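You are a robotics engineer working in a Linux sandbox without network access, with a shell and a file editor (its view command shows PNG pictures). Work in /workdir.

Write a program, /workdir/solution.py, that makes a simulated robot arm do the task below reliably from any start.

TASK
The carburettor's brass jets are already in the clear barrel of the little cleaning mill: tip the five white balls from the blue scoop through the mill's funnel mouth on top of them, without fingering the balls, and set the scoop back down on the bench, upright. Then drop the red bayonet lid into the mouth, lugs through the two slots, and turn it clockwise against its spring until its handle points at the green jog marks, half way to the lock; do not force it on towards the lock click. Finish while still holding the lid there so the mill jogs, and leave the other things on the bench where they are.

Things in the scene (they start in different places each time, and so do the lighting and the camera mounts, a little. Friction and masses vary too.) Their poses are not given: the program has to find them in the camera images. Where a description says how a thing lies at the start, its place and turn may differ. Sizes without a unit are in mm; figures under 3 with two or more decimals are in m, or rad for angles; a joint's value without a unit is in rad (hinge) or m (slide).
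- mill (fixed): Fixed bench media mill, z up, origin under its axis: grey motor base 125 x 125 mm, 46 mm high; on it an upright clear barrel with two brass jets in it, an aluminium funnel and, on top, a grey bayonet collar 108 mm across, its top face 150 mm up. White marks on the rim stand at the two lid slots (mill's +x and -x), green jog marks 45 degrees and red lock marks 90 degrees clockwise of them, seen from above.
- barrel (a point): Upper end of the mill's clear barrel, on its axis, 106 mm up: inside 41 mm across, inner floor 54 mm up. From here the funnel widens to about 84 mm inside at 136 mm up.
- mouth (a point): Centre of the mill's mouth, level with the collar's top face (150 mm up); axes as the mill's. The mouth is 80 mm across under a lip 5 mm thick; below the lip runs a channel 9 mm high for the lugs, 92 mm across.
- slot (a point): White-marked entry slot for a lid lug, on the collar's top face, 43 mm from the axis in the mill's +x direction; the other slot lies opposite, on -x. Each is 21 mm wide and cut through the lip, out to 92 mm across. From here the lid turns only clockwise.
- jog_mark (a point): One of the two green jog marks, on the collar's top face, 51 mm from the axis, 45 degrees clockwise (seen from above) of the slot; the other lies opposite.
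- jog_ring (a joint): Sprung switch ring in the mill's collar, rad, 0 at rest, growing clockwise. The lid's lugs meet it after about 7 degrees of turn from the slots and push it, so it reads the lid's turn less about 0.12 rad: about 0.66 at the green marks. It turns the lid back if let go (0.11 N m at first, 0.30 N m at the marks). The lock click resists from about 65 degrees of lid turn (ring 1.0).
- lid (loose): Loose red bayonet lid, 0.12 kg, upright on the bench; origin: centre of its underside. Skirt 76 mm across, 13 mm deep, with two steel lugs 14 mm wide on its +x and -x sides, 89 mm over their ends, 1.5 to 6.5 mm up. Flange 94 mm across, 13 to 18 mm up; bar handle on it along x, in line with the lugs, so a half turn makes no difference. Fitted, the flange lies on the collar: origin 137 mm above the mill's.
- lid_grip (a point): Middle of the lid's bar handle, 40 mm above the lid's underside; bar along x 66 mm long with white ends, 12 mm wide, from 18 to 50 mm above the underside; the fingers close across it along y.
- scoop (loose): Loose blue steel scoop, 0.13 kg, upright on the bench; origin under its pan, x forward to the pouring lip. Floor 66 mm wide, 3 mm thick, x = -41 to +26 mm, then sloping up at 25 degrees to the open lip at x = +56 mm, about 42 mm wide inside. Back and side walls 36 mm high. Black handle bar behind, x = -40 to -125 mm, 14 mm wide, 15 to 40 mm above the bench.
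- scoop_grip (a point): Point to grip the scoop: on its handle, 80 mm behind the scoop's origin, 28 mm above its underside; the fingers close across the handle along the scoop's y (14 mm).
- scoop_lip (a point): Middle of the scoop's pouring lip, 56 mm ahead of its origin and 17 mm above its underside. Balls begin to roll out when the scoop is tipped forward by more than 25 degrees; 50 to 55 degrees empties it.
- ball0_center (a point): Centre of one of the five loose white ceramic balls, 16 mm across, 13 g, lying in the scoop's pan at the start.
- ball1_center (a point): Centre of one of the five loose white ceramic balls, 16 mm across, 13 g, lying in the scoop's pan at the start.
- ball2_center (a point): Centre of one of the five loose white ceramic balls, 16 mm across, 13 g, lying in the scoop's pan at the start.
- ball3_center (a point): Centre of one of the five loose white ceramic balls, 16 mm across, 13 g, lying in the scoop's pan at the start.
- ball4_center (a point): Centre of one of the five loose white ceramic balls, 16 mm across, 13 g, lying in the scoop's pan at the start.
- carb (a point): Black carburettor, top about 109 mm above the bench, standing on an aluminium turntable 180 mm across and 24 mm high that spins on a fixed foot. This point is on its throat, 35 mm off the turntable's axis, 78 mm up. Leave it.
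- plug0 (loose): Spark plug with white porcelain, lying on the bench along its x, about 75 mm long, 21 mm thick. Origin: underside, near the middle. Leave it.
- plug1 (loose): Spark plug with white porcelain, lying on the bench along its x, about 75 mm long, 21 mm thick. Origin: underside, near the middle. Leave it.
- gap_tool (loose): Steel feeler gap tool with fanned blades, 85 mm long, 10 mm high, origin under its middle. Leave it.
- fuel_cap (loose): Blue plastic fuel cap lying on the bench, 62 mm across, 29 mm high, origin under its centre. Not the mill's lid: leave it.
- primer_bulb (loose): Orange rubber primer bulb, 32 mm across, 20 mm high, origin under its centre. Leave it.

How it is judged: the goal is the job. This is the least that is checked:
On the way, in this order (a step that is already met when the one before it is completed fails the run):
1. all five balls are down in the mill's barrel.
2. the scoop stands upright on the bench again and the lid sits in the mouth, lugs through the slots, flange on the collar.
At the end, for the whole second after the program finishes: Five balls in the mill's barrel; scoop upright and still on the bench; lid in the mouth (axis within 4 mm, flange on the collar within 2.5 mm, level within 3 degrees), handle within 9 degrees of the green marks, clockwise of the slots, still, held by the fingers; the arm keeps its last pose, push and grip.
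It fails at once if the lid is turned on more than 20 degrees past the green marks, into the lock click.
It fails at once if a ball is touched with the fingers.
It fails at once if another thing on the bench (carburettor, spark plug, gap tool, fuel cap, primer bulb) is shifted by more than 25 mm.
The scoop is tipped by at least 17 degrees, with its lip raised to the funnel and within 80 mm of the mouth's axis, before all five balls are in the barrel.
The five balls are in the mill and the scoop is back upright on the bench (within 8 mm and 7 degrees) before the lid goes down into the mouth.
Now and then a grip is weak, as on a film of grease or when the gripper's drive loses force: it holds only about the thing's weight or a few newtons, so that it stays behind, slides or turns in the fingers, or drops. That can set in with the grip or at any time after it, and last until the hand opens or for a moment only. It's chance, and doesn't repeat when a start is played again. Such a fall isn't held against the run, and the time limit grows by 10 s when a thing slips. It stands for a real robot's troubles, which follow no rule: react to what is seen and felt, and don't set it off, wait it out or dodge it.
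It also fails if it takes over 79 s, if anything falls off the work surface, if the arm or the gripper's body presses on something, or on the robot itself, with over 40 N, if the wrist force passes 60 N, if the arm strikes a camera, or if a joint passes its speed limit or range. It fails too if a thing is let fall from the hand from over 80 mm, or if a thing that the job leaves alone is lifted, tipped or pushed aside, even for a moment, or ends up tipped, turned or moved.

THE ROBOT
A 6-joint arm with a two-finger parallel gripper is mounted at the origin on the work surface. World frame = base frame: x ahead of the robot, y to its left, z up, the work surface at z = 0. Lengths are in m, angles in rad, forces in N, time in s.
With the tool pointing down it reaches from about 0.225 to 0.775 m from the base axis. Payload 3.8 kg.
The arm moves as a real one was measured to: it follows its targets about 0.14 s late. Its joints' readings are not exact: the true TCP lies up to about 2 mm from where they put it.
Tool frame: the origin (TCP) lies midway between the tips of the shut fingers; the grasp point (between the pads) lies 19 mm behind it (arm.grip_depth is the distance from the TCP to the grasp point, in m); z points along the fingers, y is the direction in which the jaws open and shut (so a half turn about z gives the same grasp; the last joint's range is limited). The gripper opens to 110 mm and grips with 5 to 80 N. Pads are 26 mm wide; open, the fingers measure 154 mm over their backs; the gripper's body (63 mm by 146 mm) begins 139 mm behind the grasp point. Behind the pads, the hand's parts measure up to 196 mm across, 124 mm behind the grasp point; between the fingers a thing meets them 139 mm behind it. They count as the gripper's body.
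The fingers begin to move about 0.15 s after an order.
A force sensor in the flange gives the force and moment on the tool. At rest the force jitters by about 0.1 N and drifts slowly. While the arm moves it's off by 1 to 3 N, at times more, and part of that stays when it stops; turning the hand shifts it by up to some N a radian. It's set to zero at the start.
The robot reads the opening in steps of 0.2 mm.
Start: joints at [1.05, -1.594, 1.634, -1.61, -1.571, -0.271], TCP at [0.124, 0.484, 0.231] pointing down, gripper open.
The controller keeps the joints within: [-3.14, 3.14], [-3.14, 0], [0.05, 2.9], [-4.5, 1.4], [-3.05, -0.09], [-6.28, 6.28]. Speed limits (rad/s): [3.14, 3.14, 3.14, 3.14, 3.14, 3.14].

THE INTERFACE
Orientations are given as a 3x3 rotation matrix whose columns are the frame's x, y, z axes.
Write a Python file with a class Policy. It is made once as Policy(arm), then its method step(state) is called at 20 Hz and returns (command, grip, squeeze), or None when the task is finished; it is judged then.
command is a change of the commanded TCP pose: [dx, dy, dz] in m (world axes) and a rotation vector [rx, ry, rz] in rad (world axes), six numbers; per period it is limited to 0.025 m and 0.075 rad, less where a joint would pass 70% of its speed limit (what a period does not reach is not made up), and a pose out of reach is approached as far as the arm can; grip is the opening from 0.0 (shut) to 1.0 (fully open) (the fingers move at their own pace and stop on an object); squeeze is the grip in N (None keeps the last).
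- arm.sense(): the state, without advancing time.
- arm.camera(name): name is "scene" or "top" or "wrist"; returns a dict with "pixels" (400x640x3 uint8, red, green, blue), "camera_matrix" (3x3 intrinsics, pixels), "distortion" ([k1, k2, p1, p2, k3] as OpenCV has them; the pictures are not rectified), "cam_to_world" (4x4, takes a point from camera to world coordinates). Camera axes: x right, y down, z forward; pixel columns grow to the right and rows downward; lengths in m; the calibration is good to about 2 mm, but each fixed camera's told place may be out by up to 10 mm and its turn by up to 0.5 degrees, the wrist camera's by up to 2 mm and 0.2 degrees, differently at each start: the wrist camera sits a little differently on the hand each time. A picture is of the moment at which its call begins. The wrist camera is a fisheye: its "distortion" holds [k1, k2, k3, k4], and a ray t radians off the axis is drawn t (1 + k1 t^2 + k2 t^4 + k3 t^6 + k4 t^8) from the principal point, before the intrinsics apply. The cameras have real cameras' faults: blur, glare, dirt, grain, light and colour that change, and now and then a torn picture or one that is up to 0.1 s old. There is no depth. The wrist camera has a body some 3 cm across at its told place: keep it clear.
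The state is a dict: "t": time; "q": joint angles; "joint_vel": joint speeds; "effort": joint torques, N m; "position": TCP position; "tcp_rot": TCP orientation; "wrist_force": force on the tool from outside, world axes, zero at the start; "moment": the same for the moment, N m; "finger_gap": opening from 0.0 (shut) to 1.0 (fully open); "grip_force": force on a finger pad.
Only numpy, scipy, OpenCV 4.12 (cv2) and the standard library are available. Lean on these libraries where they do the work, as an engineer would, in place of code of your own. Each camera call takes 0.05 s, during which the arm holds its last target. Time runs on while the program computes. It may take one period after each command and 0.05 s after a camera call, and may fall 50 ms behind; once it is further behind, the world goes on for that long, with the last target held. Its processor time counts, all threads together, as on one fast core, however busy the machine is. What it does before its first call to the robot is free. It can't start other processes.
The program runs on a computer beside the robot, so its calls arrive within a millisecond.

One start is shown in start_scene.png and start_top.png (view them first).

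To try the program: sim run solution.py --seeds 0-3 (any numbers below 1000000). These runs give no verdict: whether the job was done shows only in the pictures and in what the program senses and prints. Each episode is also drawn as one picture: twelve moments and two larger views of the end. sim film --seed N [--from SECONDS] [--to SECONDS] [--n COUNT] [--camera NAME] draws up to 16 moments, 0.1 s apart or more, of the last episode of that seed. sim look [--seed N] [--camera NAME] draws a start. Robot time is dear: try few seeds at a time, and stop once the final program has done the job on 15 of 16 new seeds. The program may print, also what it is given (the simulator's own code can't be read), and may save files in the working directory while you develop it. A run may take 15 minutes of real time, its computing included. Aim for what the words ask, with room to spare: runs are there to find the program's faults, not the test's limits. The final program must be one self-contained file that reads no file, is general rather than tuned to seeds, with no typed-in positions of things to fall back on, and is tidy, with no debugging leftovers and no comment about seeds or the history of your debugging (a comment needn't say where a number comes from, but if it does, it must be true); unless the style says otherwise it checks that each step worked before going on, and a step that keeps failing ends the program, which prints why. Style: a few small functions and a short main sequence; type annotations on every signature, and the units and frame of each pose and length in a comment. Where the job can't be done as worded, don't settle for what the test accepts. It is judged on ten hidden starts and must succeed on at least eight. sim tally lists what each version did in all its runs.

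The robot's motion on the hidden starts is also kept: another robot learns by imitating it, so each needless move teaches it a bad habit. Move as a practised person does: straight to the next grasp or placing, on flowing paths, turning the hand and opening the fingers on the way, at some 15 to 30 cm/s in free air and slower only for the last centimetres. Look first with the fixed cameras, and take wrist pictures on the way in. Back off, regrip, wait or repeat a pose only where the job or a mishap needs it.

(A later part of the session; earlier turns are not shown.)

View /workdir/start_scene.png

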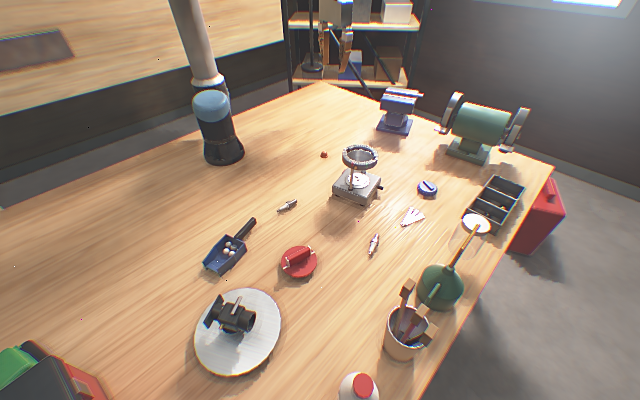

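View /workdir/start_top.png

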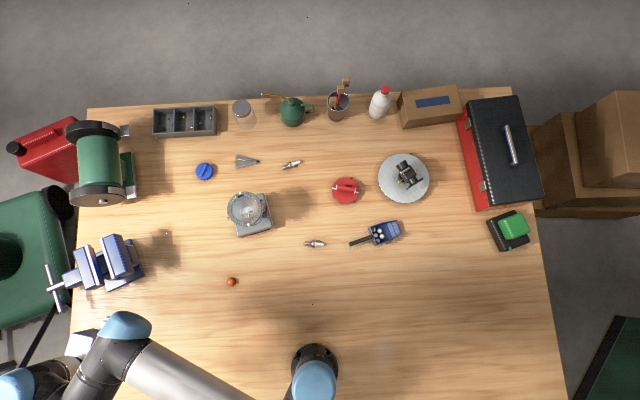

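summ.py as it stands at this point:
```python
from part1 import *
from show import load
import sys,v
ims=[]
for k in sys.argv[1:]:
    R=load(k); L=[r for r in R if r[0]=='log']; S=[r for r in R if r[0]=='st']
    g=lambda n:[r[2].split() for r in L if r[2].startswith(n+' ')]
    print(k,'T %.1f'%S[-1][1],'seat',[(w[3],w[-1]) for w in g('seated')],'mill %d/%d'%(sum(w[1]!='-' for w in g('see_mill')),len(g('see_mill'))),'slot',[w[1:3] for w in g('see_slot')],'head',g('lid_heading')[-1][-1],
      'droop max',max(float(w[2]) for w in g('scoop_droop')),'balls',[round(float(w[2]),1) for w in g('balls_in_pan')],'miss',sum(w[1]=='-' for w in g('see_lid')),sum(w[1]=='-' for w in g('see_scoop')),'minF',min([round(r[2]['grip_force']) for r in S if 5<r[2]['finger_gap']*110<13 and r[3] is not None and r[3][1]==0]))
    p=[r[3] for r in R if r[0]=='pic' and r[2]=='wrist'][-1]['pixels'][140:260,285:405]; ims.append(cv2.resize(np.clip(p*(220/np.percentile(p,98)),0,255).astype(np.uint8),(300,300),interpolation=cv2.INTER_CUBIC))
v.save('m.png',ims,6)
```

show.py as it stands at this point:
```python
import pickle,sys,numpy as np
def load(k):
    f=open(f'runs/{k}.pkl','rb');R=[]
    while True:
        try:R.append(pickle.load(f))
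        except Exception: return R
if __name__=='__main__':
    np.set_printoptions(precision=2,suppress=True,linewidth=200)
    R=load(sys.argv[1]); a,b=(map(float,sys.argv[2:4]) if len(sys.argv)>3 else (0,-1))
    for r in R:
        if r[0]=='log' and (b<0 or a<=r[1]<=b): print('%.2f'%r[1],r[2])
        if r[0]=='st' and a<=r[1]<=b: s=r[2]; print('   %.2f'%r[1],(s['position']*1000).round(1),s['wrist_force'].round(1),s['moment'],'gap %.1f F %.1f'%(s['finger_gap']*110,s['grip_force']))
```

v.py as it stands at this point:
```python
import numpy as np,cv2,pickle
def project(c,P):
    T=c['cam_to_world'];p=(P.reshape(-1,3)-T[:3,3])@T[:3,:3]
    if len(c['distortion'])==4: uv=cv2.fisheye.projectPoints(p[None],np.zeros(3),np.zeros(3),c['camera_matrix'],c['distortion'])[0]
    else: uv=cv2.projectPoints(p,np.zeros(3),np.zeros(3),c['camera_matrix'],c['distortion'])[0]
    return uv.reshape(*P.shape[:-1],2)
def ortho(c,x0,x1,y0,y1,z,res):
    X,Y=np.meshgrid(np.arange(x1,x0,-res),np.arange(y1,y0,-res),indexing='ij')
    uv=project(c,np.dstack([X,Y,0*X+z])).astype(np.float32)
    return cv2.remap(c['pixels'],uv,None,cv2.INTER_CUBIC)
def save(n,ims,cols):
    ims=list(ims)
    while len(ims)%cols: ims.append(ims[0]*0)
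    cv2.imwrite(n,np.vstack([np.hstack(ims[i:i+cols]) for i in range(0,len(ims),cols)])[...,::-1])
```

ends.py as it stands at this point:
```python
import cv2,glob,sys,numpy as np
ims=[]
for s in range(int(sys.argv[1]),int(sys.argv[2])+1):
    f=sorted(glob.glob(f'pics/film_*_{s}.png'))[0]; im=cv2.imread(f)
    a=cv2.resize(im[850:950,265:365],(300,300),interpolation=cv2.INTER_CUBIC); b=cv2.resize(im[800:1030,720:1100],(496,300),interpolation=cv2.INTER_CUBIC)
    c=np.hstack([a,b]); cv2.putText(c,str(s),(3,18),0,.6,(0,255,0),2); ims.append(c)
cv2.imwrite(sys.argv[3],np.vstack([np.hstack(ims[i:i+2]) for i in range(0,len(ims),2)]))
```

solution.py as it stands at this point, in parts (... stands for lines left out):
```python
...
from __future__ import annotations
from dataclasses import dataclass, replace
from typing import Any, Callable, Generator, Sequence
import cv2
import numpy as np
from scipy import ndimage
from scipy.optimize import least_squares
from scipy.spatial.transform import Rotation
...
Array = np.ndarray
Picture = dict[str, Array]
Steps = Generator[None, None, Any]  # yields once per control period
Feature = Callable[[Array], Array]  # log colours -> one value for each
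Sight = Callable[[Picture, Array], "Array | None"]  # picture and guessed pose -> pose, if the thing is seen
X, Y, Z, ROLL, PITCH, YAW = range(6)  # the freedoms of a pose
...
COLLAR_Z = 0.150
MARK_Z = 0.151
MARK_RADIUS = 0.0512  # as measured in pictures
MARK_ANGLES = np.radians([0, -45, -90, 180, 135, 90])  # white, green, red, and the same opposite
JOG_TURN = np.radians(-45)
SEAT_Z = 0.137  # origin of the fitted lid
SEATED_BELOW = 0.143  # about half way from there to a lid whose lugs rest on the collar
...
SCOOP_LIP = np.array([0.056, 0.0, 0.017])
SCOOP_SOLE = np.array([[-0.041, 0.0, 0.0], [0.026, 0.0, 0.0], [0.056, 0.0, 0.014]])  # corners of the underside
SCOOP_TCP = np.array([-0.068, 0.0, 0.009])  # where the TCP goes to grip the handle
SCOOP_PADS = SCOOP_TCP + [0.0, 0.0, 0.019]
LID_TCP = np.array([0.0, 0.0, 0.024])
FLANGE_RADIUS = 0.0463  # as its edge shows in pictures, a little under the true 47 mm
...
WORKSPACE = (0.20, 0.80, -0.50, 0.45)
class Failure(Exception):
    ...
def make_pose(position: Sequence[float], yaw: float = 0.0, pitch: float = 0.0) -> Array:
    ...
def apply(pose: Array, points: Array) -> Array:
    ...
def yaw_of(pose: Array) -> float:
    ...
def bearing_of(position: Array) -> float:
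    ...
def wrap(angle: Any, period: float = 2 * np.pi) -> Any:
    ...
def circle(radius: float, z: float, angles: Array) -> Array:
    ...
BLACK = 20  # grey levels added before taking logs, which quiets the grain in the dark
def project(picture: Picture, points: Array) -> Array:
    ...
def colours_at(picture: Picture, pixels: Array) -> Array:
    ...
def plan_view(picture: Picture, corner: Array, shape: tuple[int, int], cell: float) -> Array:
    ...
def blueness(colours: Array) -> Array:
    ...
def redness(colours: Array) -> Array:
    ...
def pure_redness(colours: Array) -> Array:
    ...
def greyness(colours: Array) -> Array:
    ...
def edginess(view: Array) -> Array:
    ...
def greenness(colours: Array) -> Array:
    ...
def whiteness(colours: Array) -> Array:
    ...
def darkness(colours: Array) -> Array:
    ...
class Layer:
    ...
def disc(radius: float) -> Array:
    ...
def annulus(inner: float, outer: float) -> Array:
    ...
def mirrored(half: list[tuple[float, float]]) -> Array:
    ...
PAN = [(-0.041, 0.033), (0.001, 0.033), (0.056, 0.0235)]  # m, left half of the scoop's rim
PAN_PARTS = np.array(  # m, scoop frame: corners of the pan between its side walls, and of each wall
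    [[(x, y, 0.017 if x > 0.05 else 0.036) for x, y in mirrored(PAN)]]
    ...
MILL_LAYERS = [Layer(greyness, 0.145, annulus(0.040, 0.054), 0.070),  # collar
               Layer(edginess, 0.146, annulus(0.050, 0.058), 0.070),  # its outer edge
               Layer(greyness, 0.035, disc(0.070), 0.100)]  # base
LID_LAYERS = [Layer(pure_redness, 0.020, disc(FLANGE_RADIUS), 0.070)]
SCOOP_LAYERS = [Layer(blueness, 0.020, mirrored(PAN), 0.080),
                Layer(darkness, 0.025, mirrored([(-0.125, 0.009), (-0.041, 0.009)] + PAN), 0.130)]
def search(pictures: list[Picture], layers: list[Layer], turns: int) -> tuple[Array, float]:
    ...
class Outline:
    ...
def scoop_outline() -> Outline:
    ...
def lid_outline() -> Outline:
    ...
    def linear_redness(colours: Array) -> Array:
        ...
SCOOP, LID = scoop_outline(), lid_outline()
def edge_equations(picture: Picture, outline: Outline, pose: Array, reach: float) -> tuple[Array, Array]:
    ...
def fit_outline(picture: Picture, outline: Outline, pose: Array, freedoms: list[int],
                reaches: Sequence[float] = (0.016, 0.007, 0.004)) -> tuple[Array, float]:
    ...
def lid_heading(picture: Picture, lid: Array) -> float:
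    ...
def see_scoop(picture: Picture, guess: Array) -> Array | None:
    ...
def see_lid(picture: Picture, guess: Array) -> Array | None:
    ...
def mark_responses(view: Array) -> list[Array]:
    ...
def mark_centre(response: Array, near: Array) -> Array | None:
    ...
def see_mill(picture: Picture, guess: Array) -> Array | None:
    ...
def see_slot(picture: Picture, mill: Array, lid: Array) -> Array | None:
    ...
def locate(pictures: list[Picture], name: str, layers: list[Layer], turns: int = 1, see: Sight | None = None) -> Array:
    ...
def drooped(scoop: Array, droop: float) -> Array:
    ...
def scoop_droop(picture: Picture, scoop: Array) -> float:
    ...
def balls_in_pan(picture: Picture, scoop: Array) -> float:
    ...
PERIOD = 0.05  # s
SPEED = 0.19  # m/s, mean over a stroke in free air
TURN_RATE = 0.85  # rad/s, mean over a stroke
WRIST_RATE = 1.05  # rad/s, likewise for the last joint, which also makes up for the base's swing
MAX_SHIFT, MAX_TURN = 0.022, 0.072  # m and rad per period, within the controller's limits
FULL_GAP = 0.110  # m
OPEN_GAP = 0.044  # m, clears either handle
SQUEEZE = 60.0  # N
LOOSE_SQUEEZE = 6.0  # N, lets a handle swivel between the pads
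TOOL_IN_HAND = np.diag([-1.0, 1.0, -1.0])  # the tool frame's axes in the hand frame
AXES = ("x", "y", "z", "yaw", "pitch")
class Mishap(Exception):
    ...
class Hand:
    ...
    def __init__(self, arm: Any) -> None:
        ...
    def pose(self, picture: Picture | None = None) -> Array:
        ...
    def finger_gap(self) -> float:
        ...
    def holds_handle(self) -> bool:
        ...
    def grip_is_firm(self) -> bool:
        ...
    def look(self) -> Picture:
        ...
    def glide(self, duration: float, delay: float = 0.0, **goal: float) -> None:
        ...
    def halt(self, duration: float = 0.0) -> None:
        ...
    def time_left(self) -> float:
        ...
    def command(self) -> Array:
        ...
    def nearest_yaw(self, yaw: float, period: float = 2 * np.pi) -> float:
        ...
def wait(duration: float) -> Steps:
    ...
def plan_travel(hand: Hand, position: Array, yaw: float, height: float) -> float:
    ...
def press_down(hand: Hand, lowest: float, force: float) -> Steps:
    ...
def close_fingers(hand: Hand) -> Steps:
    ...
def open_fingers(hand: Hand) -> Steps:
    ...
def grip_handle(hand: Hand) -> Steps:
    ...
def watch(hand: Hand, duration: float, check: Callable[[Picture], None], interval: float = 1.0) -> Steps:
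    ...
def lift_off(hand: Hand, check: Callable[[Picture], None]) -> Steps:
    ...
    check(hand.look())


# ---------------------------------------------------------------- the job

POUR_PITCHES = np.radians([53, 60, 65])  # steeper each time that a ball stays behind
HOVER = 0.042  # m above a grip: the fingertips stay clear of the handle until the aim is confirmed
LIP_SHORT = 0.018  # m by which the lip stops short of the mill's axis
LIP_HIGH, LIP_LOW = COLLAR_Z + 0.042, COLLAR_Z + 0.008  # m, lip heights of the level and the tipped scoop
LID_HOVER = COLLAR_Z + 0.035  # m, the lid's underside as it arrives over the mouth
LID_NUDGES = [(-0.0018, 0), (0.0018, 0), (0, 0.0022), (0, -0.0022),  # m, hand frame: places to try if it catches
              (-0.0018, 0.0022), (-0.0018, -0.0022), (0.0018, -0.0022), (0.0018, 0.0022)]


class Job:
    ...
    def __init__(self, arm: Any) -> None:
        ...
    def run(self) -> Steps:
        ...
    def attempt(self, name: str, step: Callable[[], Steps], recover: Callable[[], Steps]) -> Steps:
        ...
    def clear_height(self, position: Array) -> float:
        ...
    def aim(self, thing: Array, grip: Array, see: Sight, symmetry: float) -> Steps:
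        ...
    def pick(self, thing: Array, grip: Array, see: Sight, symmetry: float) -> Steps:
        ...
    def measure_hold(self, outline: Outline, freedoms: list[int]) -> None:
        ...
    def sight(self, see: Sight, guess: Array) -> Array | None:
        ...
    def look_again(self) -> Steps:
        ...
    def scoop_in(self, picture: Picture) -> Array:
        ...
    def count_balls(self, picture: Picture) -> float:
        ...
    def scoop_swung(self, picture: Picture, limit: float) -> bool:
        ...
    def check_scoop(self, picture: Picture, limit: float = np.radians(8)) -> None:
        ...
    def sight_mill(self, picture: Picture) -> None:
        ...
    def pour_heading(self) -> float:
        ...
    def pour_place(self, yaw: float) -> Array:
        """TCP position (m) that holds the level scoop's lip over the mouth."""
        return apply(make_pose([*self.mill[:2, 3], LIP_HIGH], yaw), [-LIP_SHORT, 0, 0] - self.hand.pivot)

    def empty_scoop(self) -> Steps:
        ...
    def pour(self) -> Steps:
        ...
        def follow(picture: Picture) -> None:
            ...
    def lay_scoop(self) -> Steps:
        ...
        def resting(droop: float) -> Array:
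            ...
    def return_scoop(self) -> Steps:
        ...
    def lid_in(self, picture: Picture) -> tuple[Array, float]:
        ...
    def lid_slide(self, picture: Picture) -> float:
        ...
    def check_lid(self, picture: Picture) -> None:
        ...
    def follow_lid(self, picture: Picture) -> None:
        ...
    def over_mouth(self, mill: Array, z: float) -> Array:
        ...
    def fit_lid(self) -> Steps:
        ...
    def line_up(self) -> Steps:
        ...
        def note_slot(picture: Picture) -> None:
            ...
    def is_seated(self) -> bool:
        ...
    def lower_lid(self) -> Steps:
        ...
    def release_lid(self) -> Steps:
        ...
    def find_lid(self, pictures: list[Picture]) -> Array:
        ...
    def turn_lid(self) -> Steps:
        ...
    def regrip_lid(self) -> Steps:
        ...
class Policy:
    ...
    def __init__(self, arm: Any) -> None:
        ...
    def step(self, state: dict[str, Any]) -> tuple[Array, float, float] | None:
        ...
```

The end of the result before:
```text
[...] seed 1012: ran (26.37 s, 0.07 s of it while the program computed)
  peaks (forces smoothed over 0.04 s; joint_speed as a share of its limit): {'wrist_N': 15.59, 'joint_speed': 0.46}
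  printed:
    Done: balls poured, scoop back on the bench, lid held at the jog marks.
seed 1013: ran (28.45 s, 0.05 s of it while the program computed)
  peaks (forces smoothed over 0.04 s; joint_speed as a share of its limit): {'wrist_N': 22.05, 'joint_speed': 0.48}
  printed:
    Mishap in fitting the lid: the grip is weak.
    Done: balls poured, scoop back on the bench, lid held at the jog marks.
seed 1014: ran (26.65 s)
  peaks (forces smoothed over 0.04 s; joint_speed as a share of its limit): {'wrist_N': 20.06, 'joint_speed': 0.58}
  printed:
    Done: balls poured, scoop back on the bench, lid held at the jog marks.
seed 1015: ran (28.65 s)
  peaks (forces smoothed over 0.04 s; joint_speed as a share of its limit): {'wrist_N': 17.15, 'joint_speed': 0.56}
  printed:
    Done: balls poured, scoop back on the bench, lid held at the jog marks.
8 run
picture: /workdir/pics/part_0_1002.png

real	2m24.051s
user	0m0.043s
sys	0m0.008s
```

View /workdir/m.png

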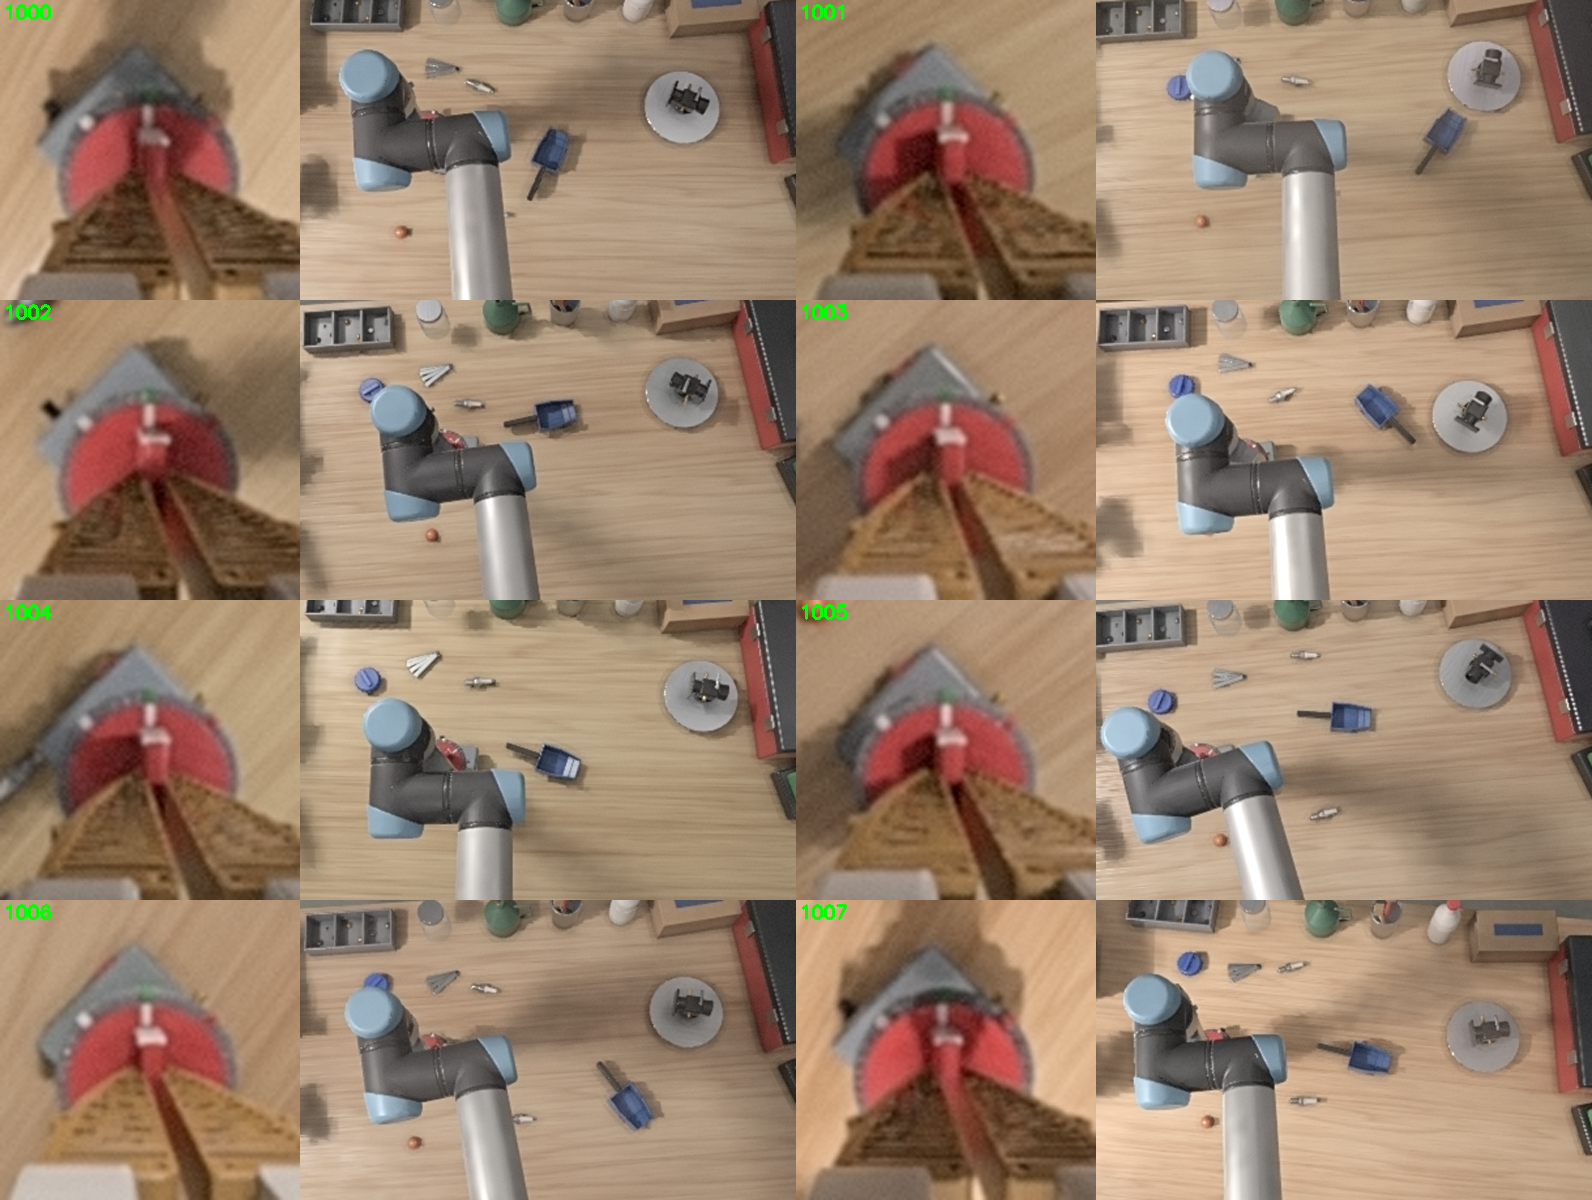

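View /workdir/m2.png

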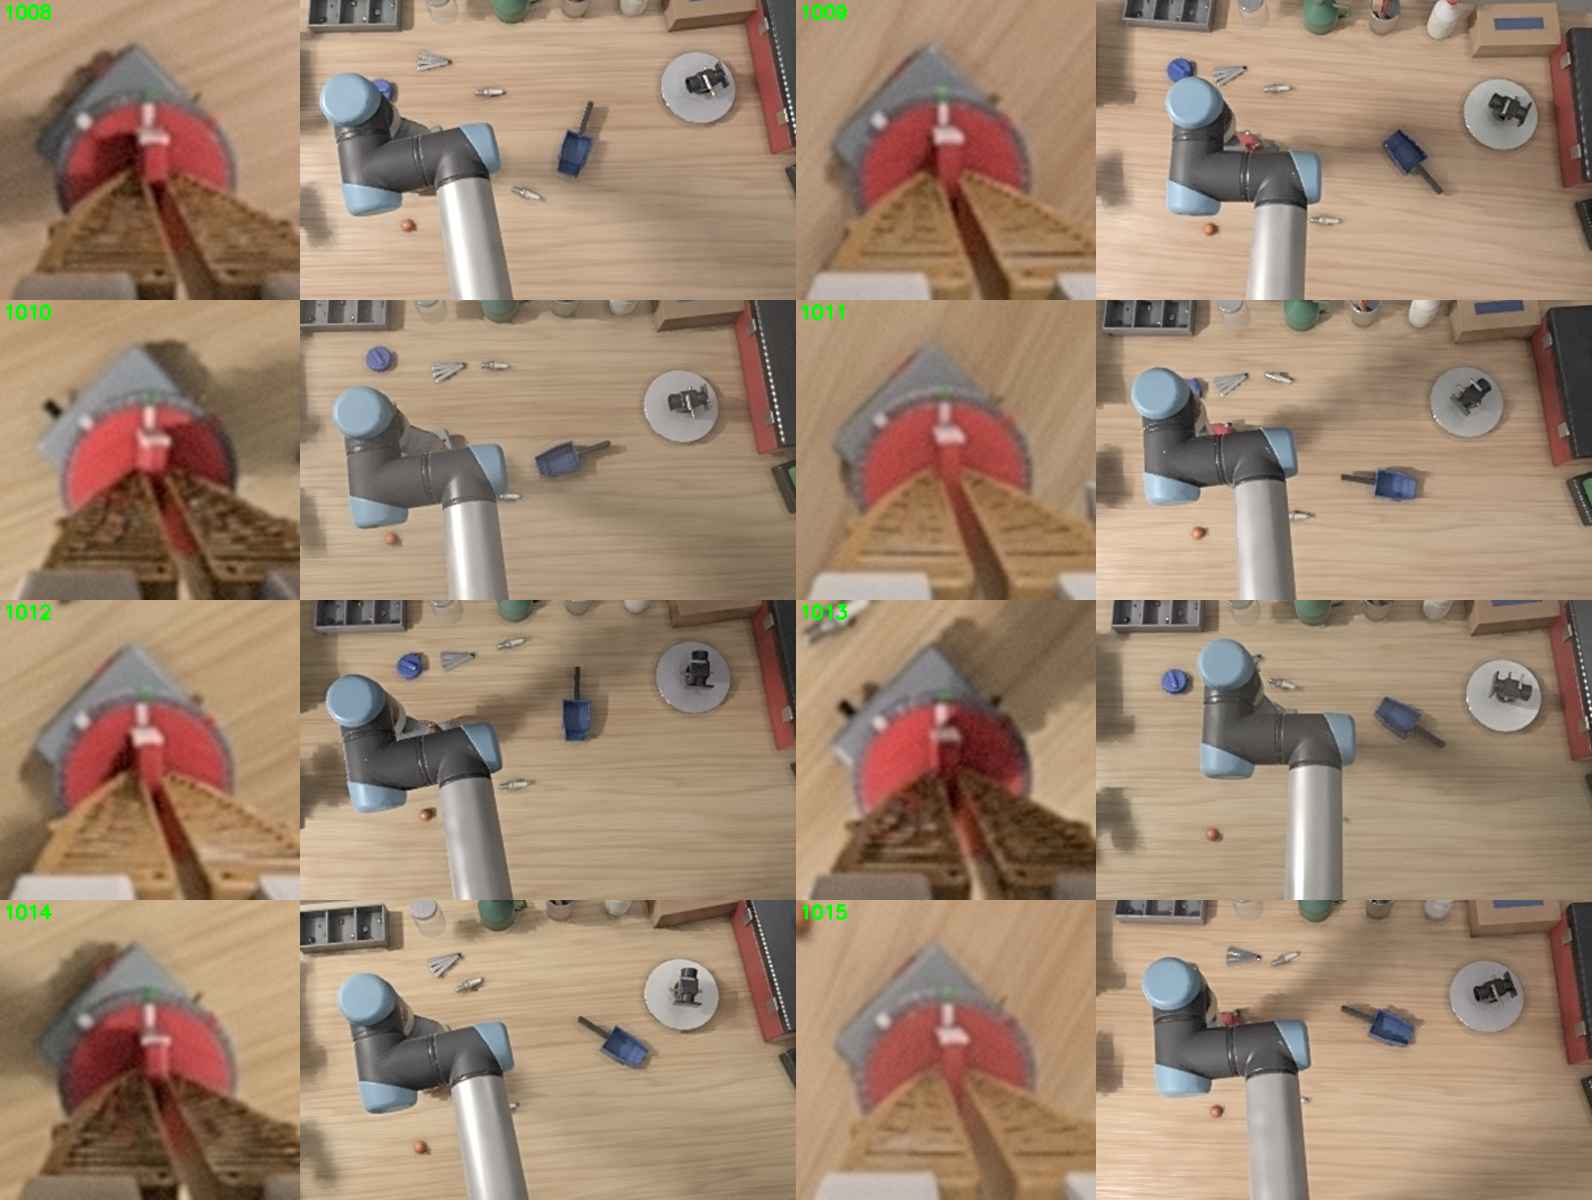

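```bash
cd /workdir; python3 - <<'E'
import cv2,glob,numpy as np
ims=[]
for s in range(1000,1016):
    im=cv2.imread(sorted(glob.glob(f'pics/film_*_{s}.png'))[0])
    c=cv2.resize(np.hstack([im[65:215,70:240],im[515:665,970:1140]]),None,fx=1.9,fy=1.9,interpolation=cv2.INTER_CUBIC); cv2.putText(c,str(s),(3,18),0,.6,(0,255,0),2); ims.append(c)
ims+=[ims[0]*0]*2
cv2.imwrite('m.png',np.vstack([np.hstack(ims[i:i+3]) for i in range(0,18,3)]))
E
sim tally | tail -8
```

View /workdir/m.png

View /workdir/pics/part_0_1002.png

```text
version 3, dev.py: 2 runs, on seeds 0-1; peak wrist force 21 N, highest fall 96 mm, largest shift of a thing to be left alone 0 mm
version 4, dev.py: 4 runs, on seeds 1-4; peak wrist force 18 N, highest fall 74 mm, largest shift of a thing to be left alone 0 mm
version 5, dev.py: 6 runs, on seeds 4-9; peak wrist force 60 N, highest fall 97 mm, largest shift of a thing to be left alone 0 mm
version 6, dev.py: 8 runs, on seeds 8-15; peak wrist force 20 N, highest fall 109 mm, largest shift of a thing to be left alone 0 mm
version 7, dev.py: 5 runs, on seeds 16-20; peak wrist force 19 N, highest fall 81 mm, largest shift of a thing to be left alone 0 mm
version 8, dev.py: 3 runs, on seeds 21-23; peak wrist force 68 N, highest fall 91 mm, largest shift of a thing to be left alone 0 mm
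version 9, dev.py: 2 runs, on seeds 24-25; peak wrist force 16 N, highest fall 87 mm, largest shift of a thing to be left alone 0 mm
version 10, solution.py as it stands: 16 runs, on seeds 1000-1015; peak wrist force 22 N, highest fall 96 mm, largest shift of a thing to be left alone 0 mm
```

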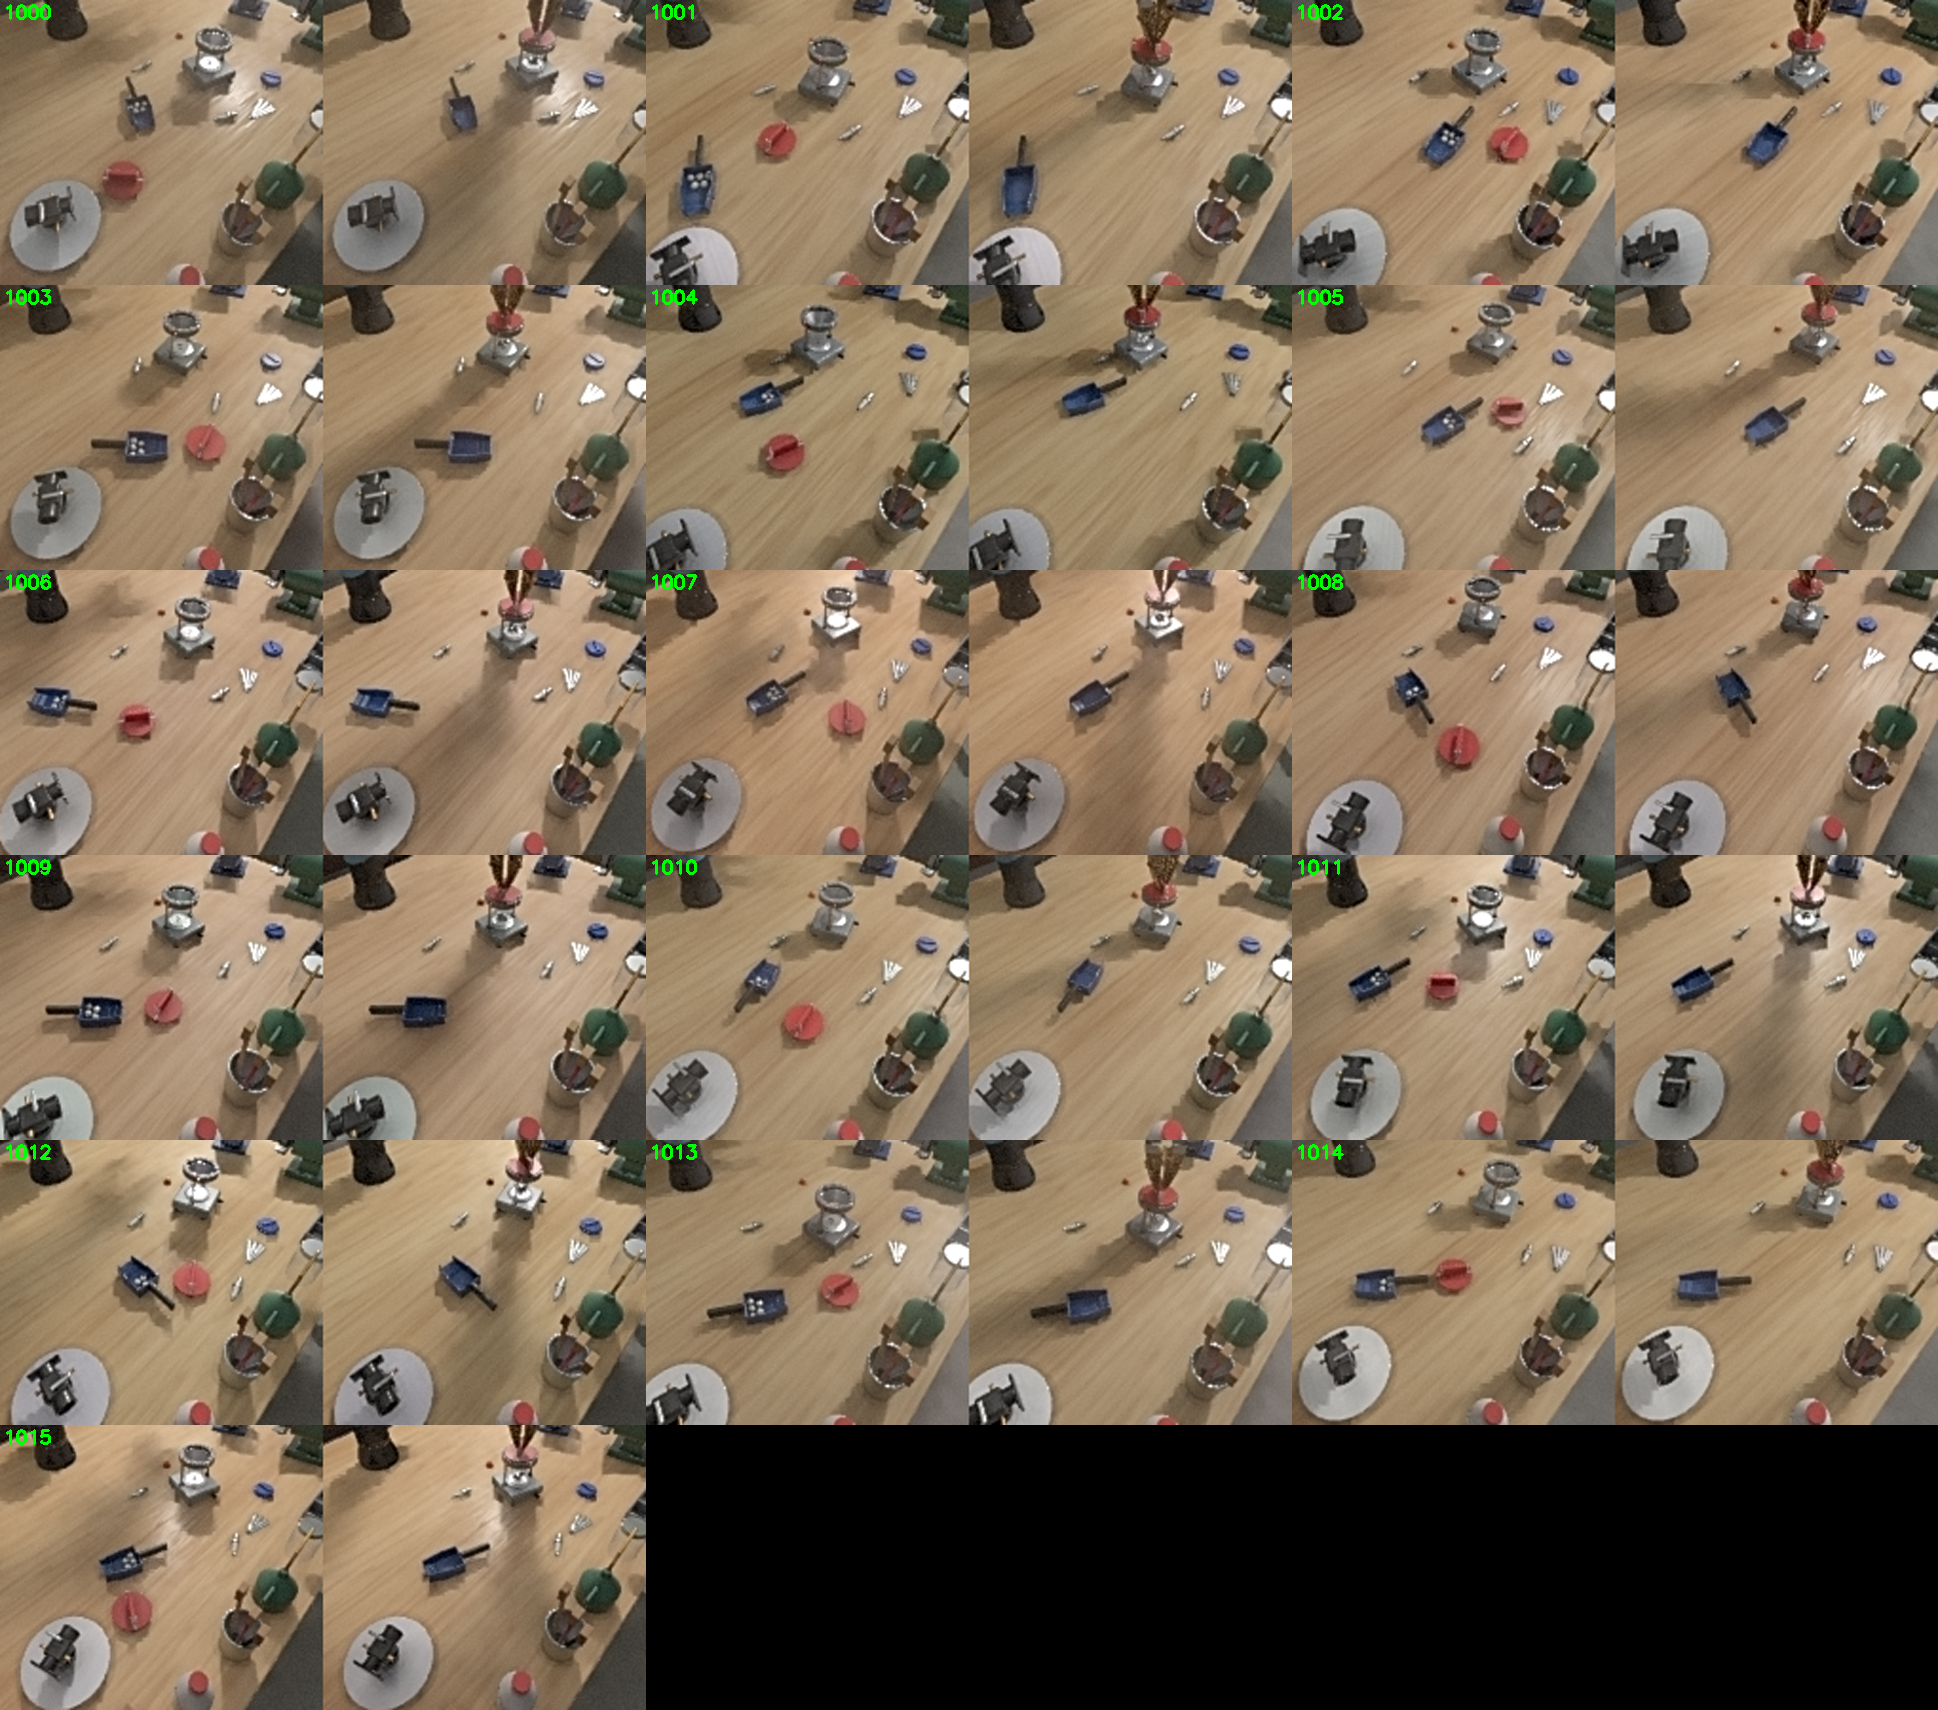

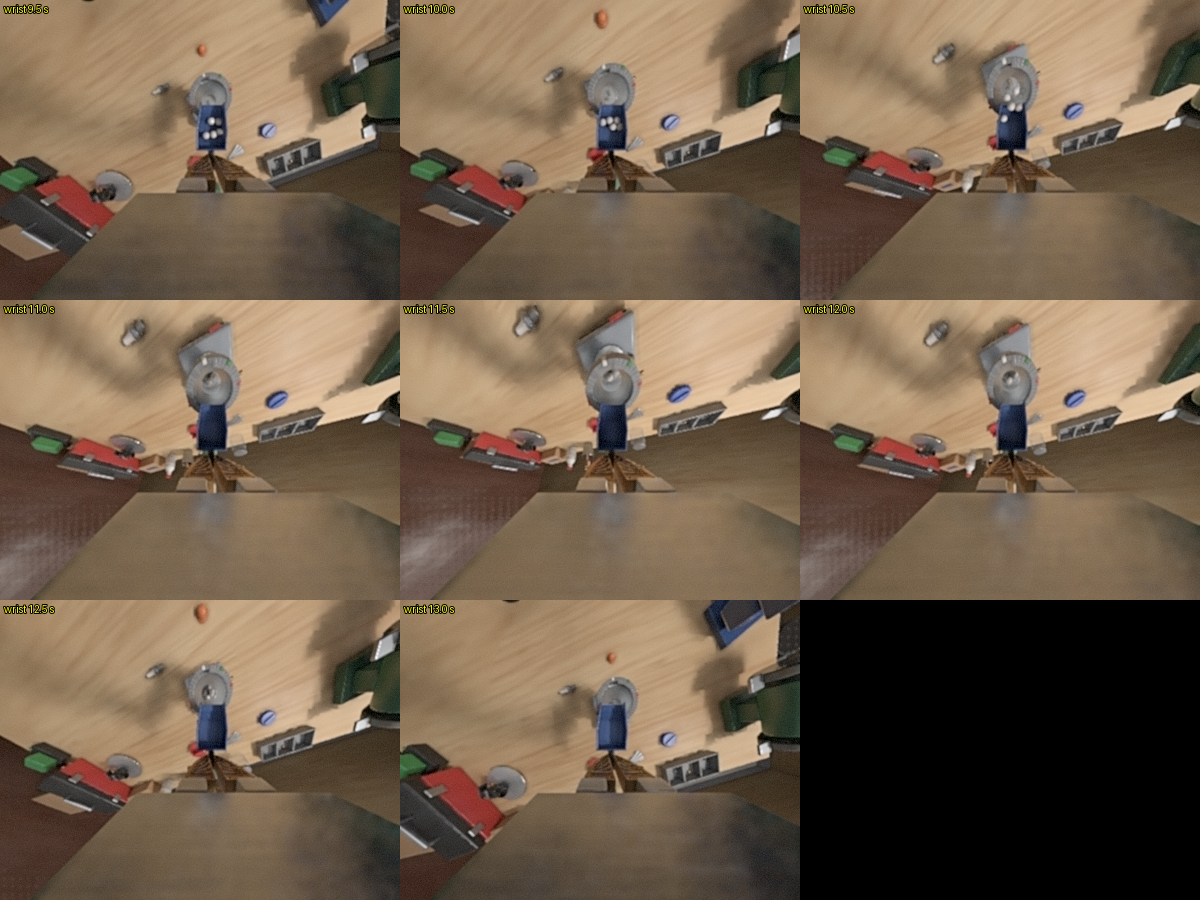

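```bash
cd /workdir; cp solution.py v10.py; python3 - <<'E'
s=open('solution.py').read()
def rep(a,b):
    global s
    assert s.count(a)==1,a
    s=s.replace(a,b)
rep("LIP_SHORT = 0.018  # m by which the lip stops short of the mill's axis\n","""LIP_ARRIVAL = -0.018  # m past the mill's axis: the lip stops short, leaving the rim marks in view
LIP_POURING = 0.0  # m past the axis: the balls land on the funnel's far wall, not straight on the jets
""")
rep('''        """TCP position (m) that holds the level scoop's lip over the mouth."""
        return apply(make_pose([*self.mill[:2, 3], LIP_HIGH], yaw), [-LIP_SHORT, 0, 0] - self.hand.pivot)
''','''        """TCP position (m) that holds the level scoop's lip over the mouth; further in once the mill is sighted."""
        ahead = LIP_POURING if self.mill_sightings else LIP_ARRIVAL
        return apply(make_pose([*self.mill[:2, 3], LIP_HIGH], yaw), [ahead, 0, 0] - self.hand.pivot)
''')
open('solution.py','w').write(s)
E
cat solution.py harness.py > dev.py; sim run dev.py --seeds 30-35 | grep -v -E "drawn|printed"; sim tally | tail -1; python3 summ.py $(seq 30 35) | cut -c1-70,130-; C=10,130 python3 - <<'E'
from show import load
import v,cv2
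ims=[]
for k in range(30,36):
    R=load(k); ts=[r[1] for r in R if r[0]=='log' and r[2].startswith('balls_in')][-10:]
    for i in (0,3,4,5,9):
        p=[r[3] for r in R if r[0]=='pic' and r[1]==ts[i]][0]['pixels'][10:150,270:410]; ims.append(cv2.resize(p,(330,330),interpolation=cv2.INTER_CUBIC))
v.save('m.png',ims,5)
E
```

View /workdir/m.png

```text
seed 30: ran (26.0 s)
  peaks (forces smoothed over 0.04 s; joint_speed as a share of its limit): {'wrist_N': 17.9, 'joint_speed': 0.54}
    run 30
    Done: balls poured, scoop back on the bench, lid held at the jog marks.
seed 31: ran (26.65 s)
  peaks (forces smoothed over 0.04 s; joint_speed as a share of its limit): {'wrist_N': 17.54, 'joint_speed': 0.55}
    run 31
    Done: balls poured, scoop back on the bench, lid held at the jog marks.
seed 32: ran (26.65 s)
  peaks (forces smoothed over 0.04 s; joint_speed as a share of its limit): {'wrist_N': 17.0, 'joint_speed': 0.32}
    run 32
    Done: balls poured, scoop back on the bench, lid held at the jog marks.
seed 33: ran (24.75 s)
  peaks (forces smoothed over 0.04 s; joint_speed as a share of its limit): {'wrist_N': 17.45, 'joint_speed': 0.32}
    run 33
    Done: balls poured, scoop back on the bench, lid held at the jog marks.
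seed 34: ran (31.85 s)
  peaks (forces smoothed over 0.04 s; joint_speed as a share of its limit): {'wrist_N': 15.54, 'joint_speed': 0.53}
    run 34
    Mishap in pouring: the scoop turned in the fingers.
    Done: balls poured, scoop back on the bench, lid held at the jog marks.
seed 35: ran (26.6 s)
  peaks (forces smoothed over 0.04 s; joint_speed as a share of its limit): {'wrist_N': 15.52, 'joint_speed': 0.55}
    run 35
    Done: balls poured, scoop back on the bench, lid held at the jog marks.
6 run
The program as it stands hasn't run.
30 T 24.6 seat [('160.4', 'True')] mill 10/10 slot [['483.9', '179.4']max 4.0 balls [5.7, 4.4, 4.8, 5.2, 2.5, 0.0, 0.0, 0.0, 0.0, 0.0] miss 0 0 minF 60
31 T 25.3 seat [('160.5', 'True')] mill 10/10 slot [['549.2', '132.3']max 3.0 balls [3.0, 2.0, 3.0, 3.7, 2.0, 0.0, 0.0, 0.0, 0.0, 0.0] miss 0 0 minF 60
32 T 25.3 seat [('160.2', 'True')] mill 10/10 slot [['475.3', '200.5']max 3.0 balls [7.2, 5.7, 5.1, 5.1, 1.5, 0.0, 0.0, 0.0, 0.0, 0.0] miss 0 0 minF 60
33 T 23.4 seat [('160.5', 'True')] mill 10/10 slot [['501.8', '200.5']max 2.0 balls [5.9, 5.2, 4.8, 4.8, 1.0, 0.0, 0.0, 0.0, 0.0, 0.0] miss 0 0 minF 60
34 T 30.5 seat [('160.2', 'True')] mill 10/10 slot [['461.0', '242.3']max 6.0 balls [5.2, 5.2, 5.1, 5.4, 4.8, 1.0, 0.0, 0.0, 0.0, 0.0, 0.0] miss 0 0 minF 33
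35 T 25.2 seat [('160.2', 'True')] mill 7/10 slot [['494.0', '186.0'],ax 5.0 balls [6.1, 5.2, 4.9, 4.7, 2.8, 0.0, 0.0, 0.0, 0.0, 0.0] miss 0 0 minF 60
```

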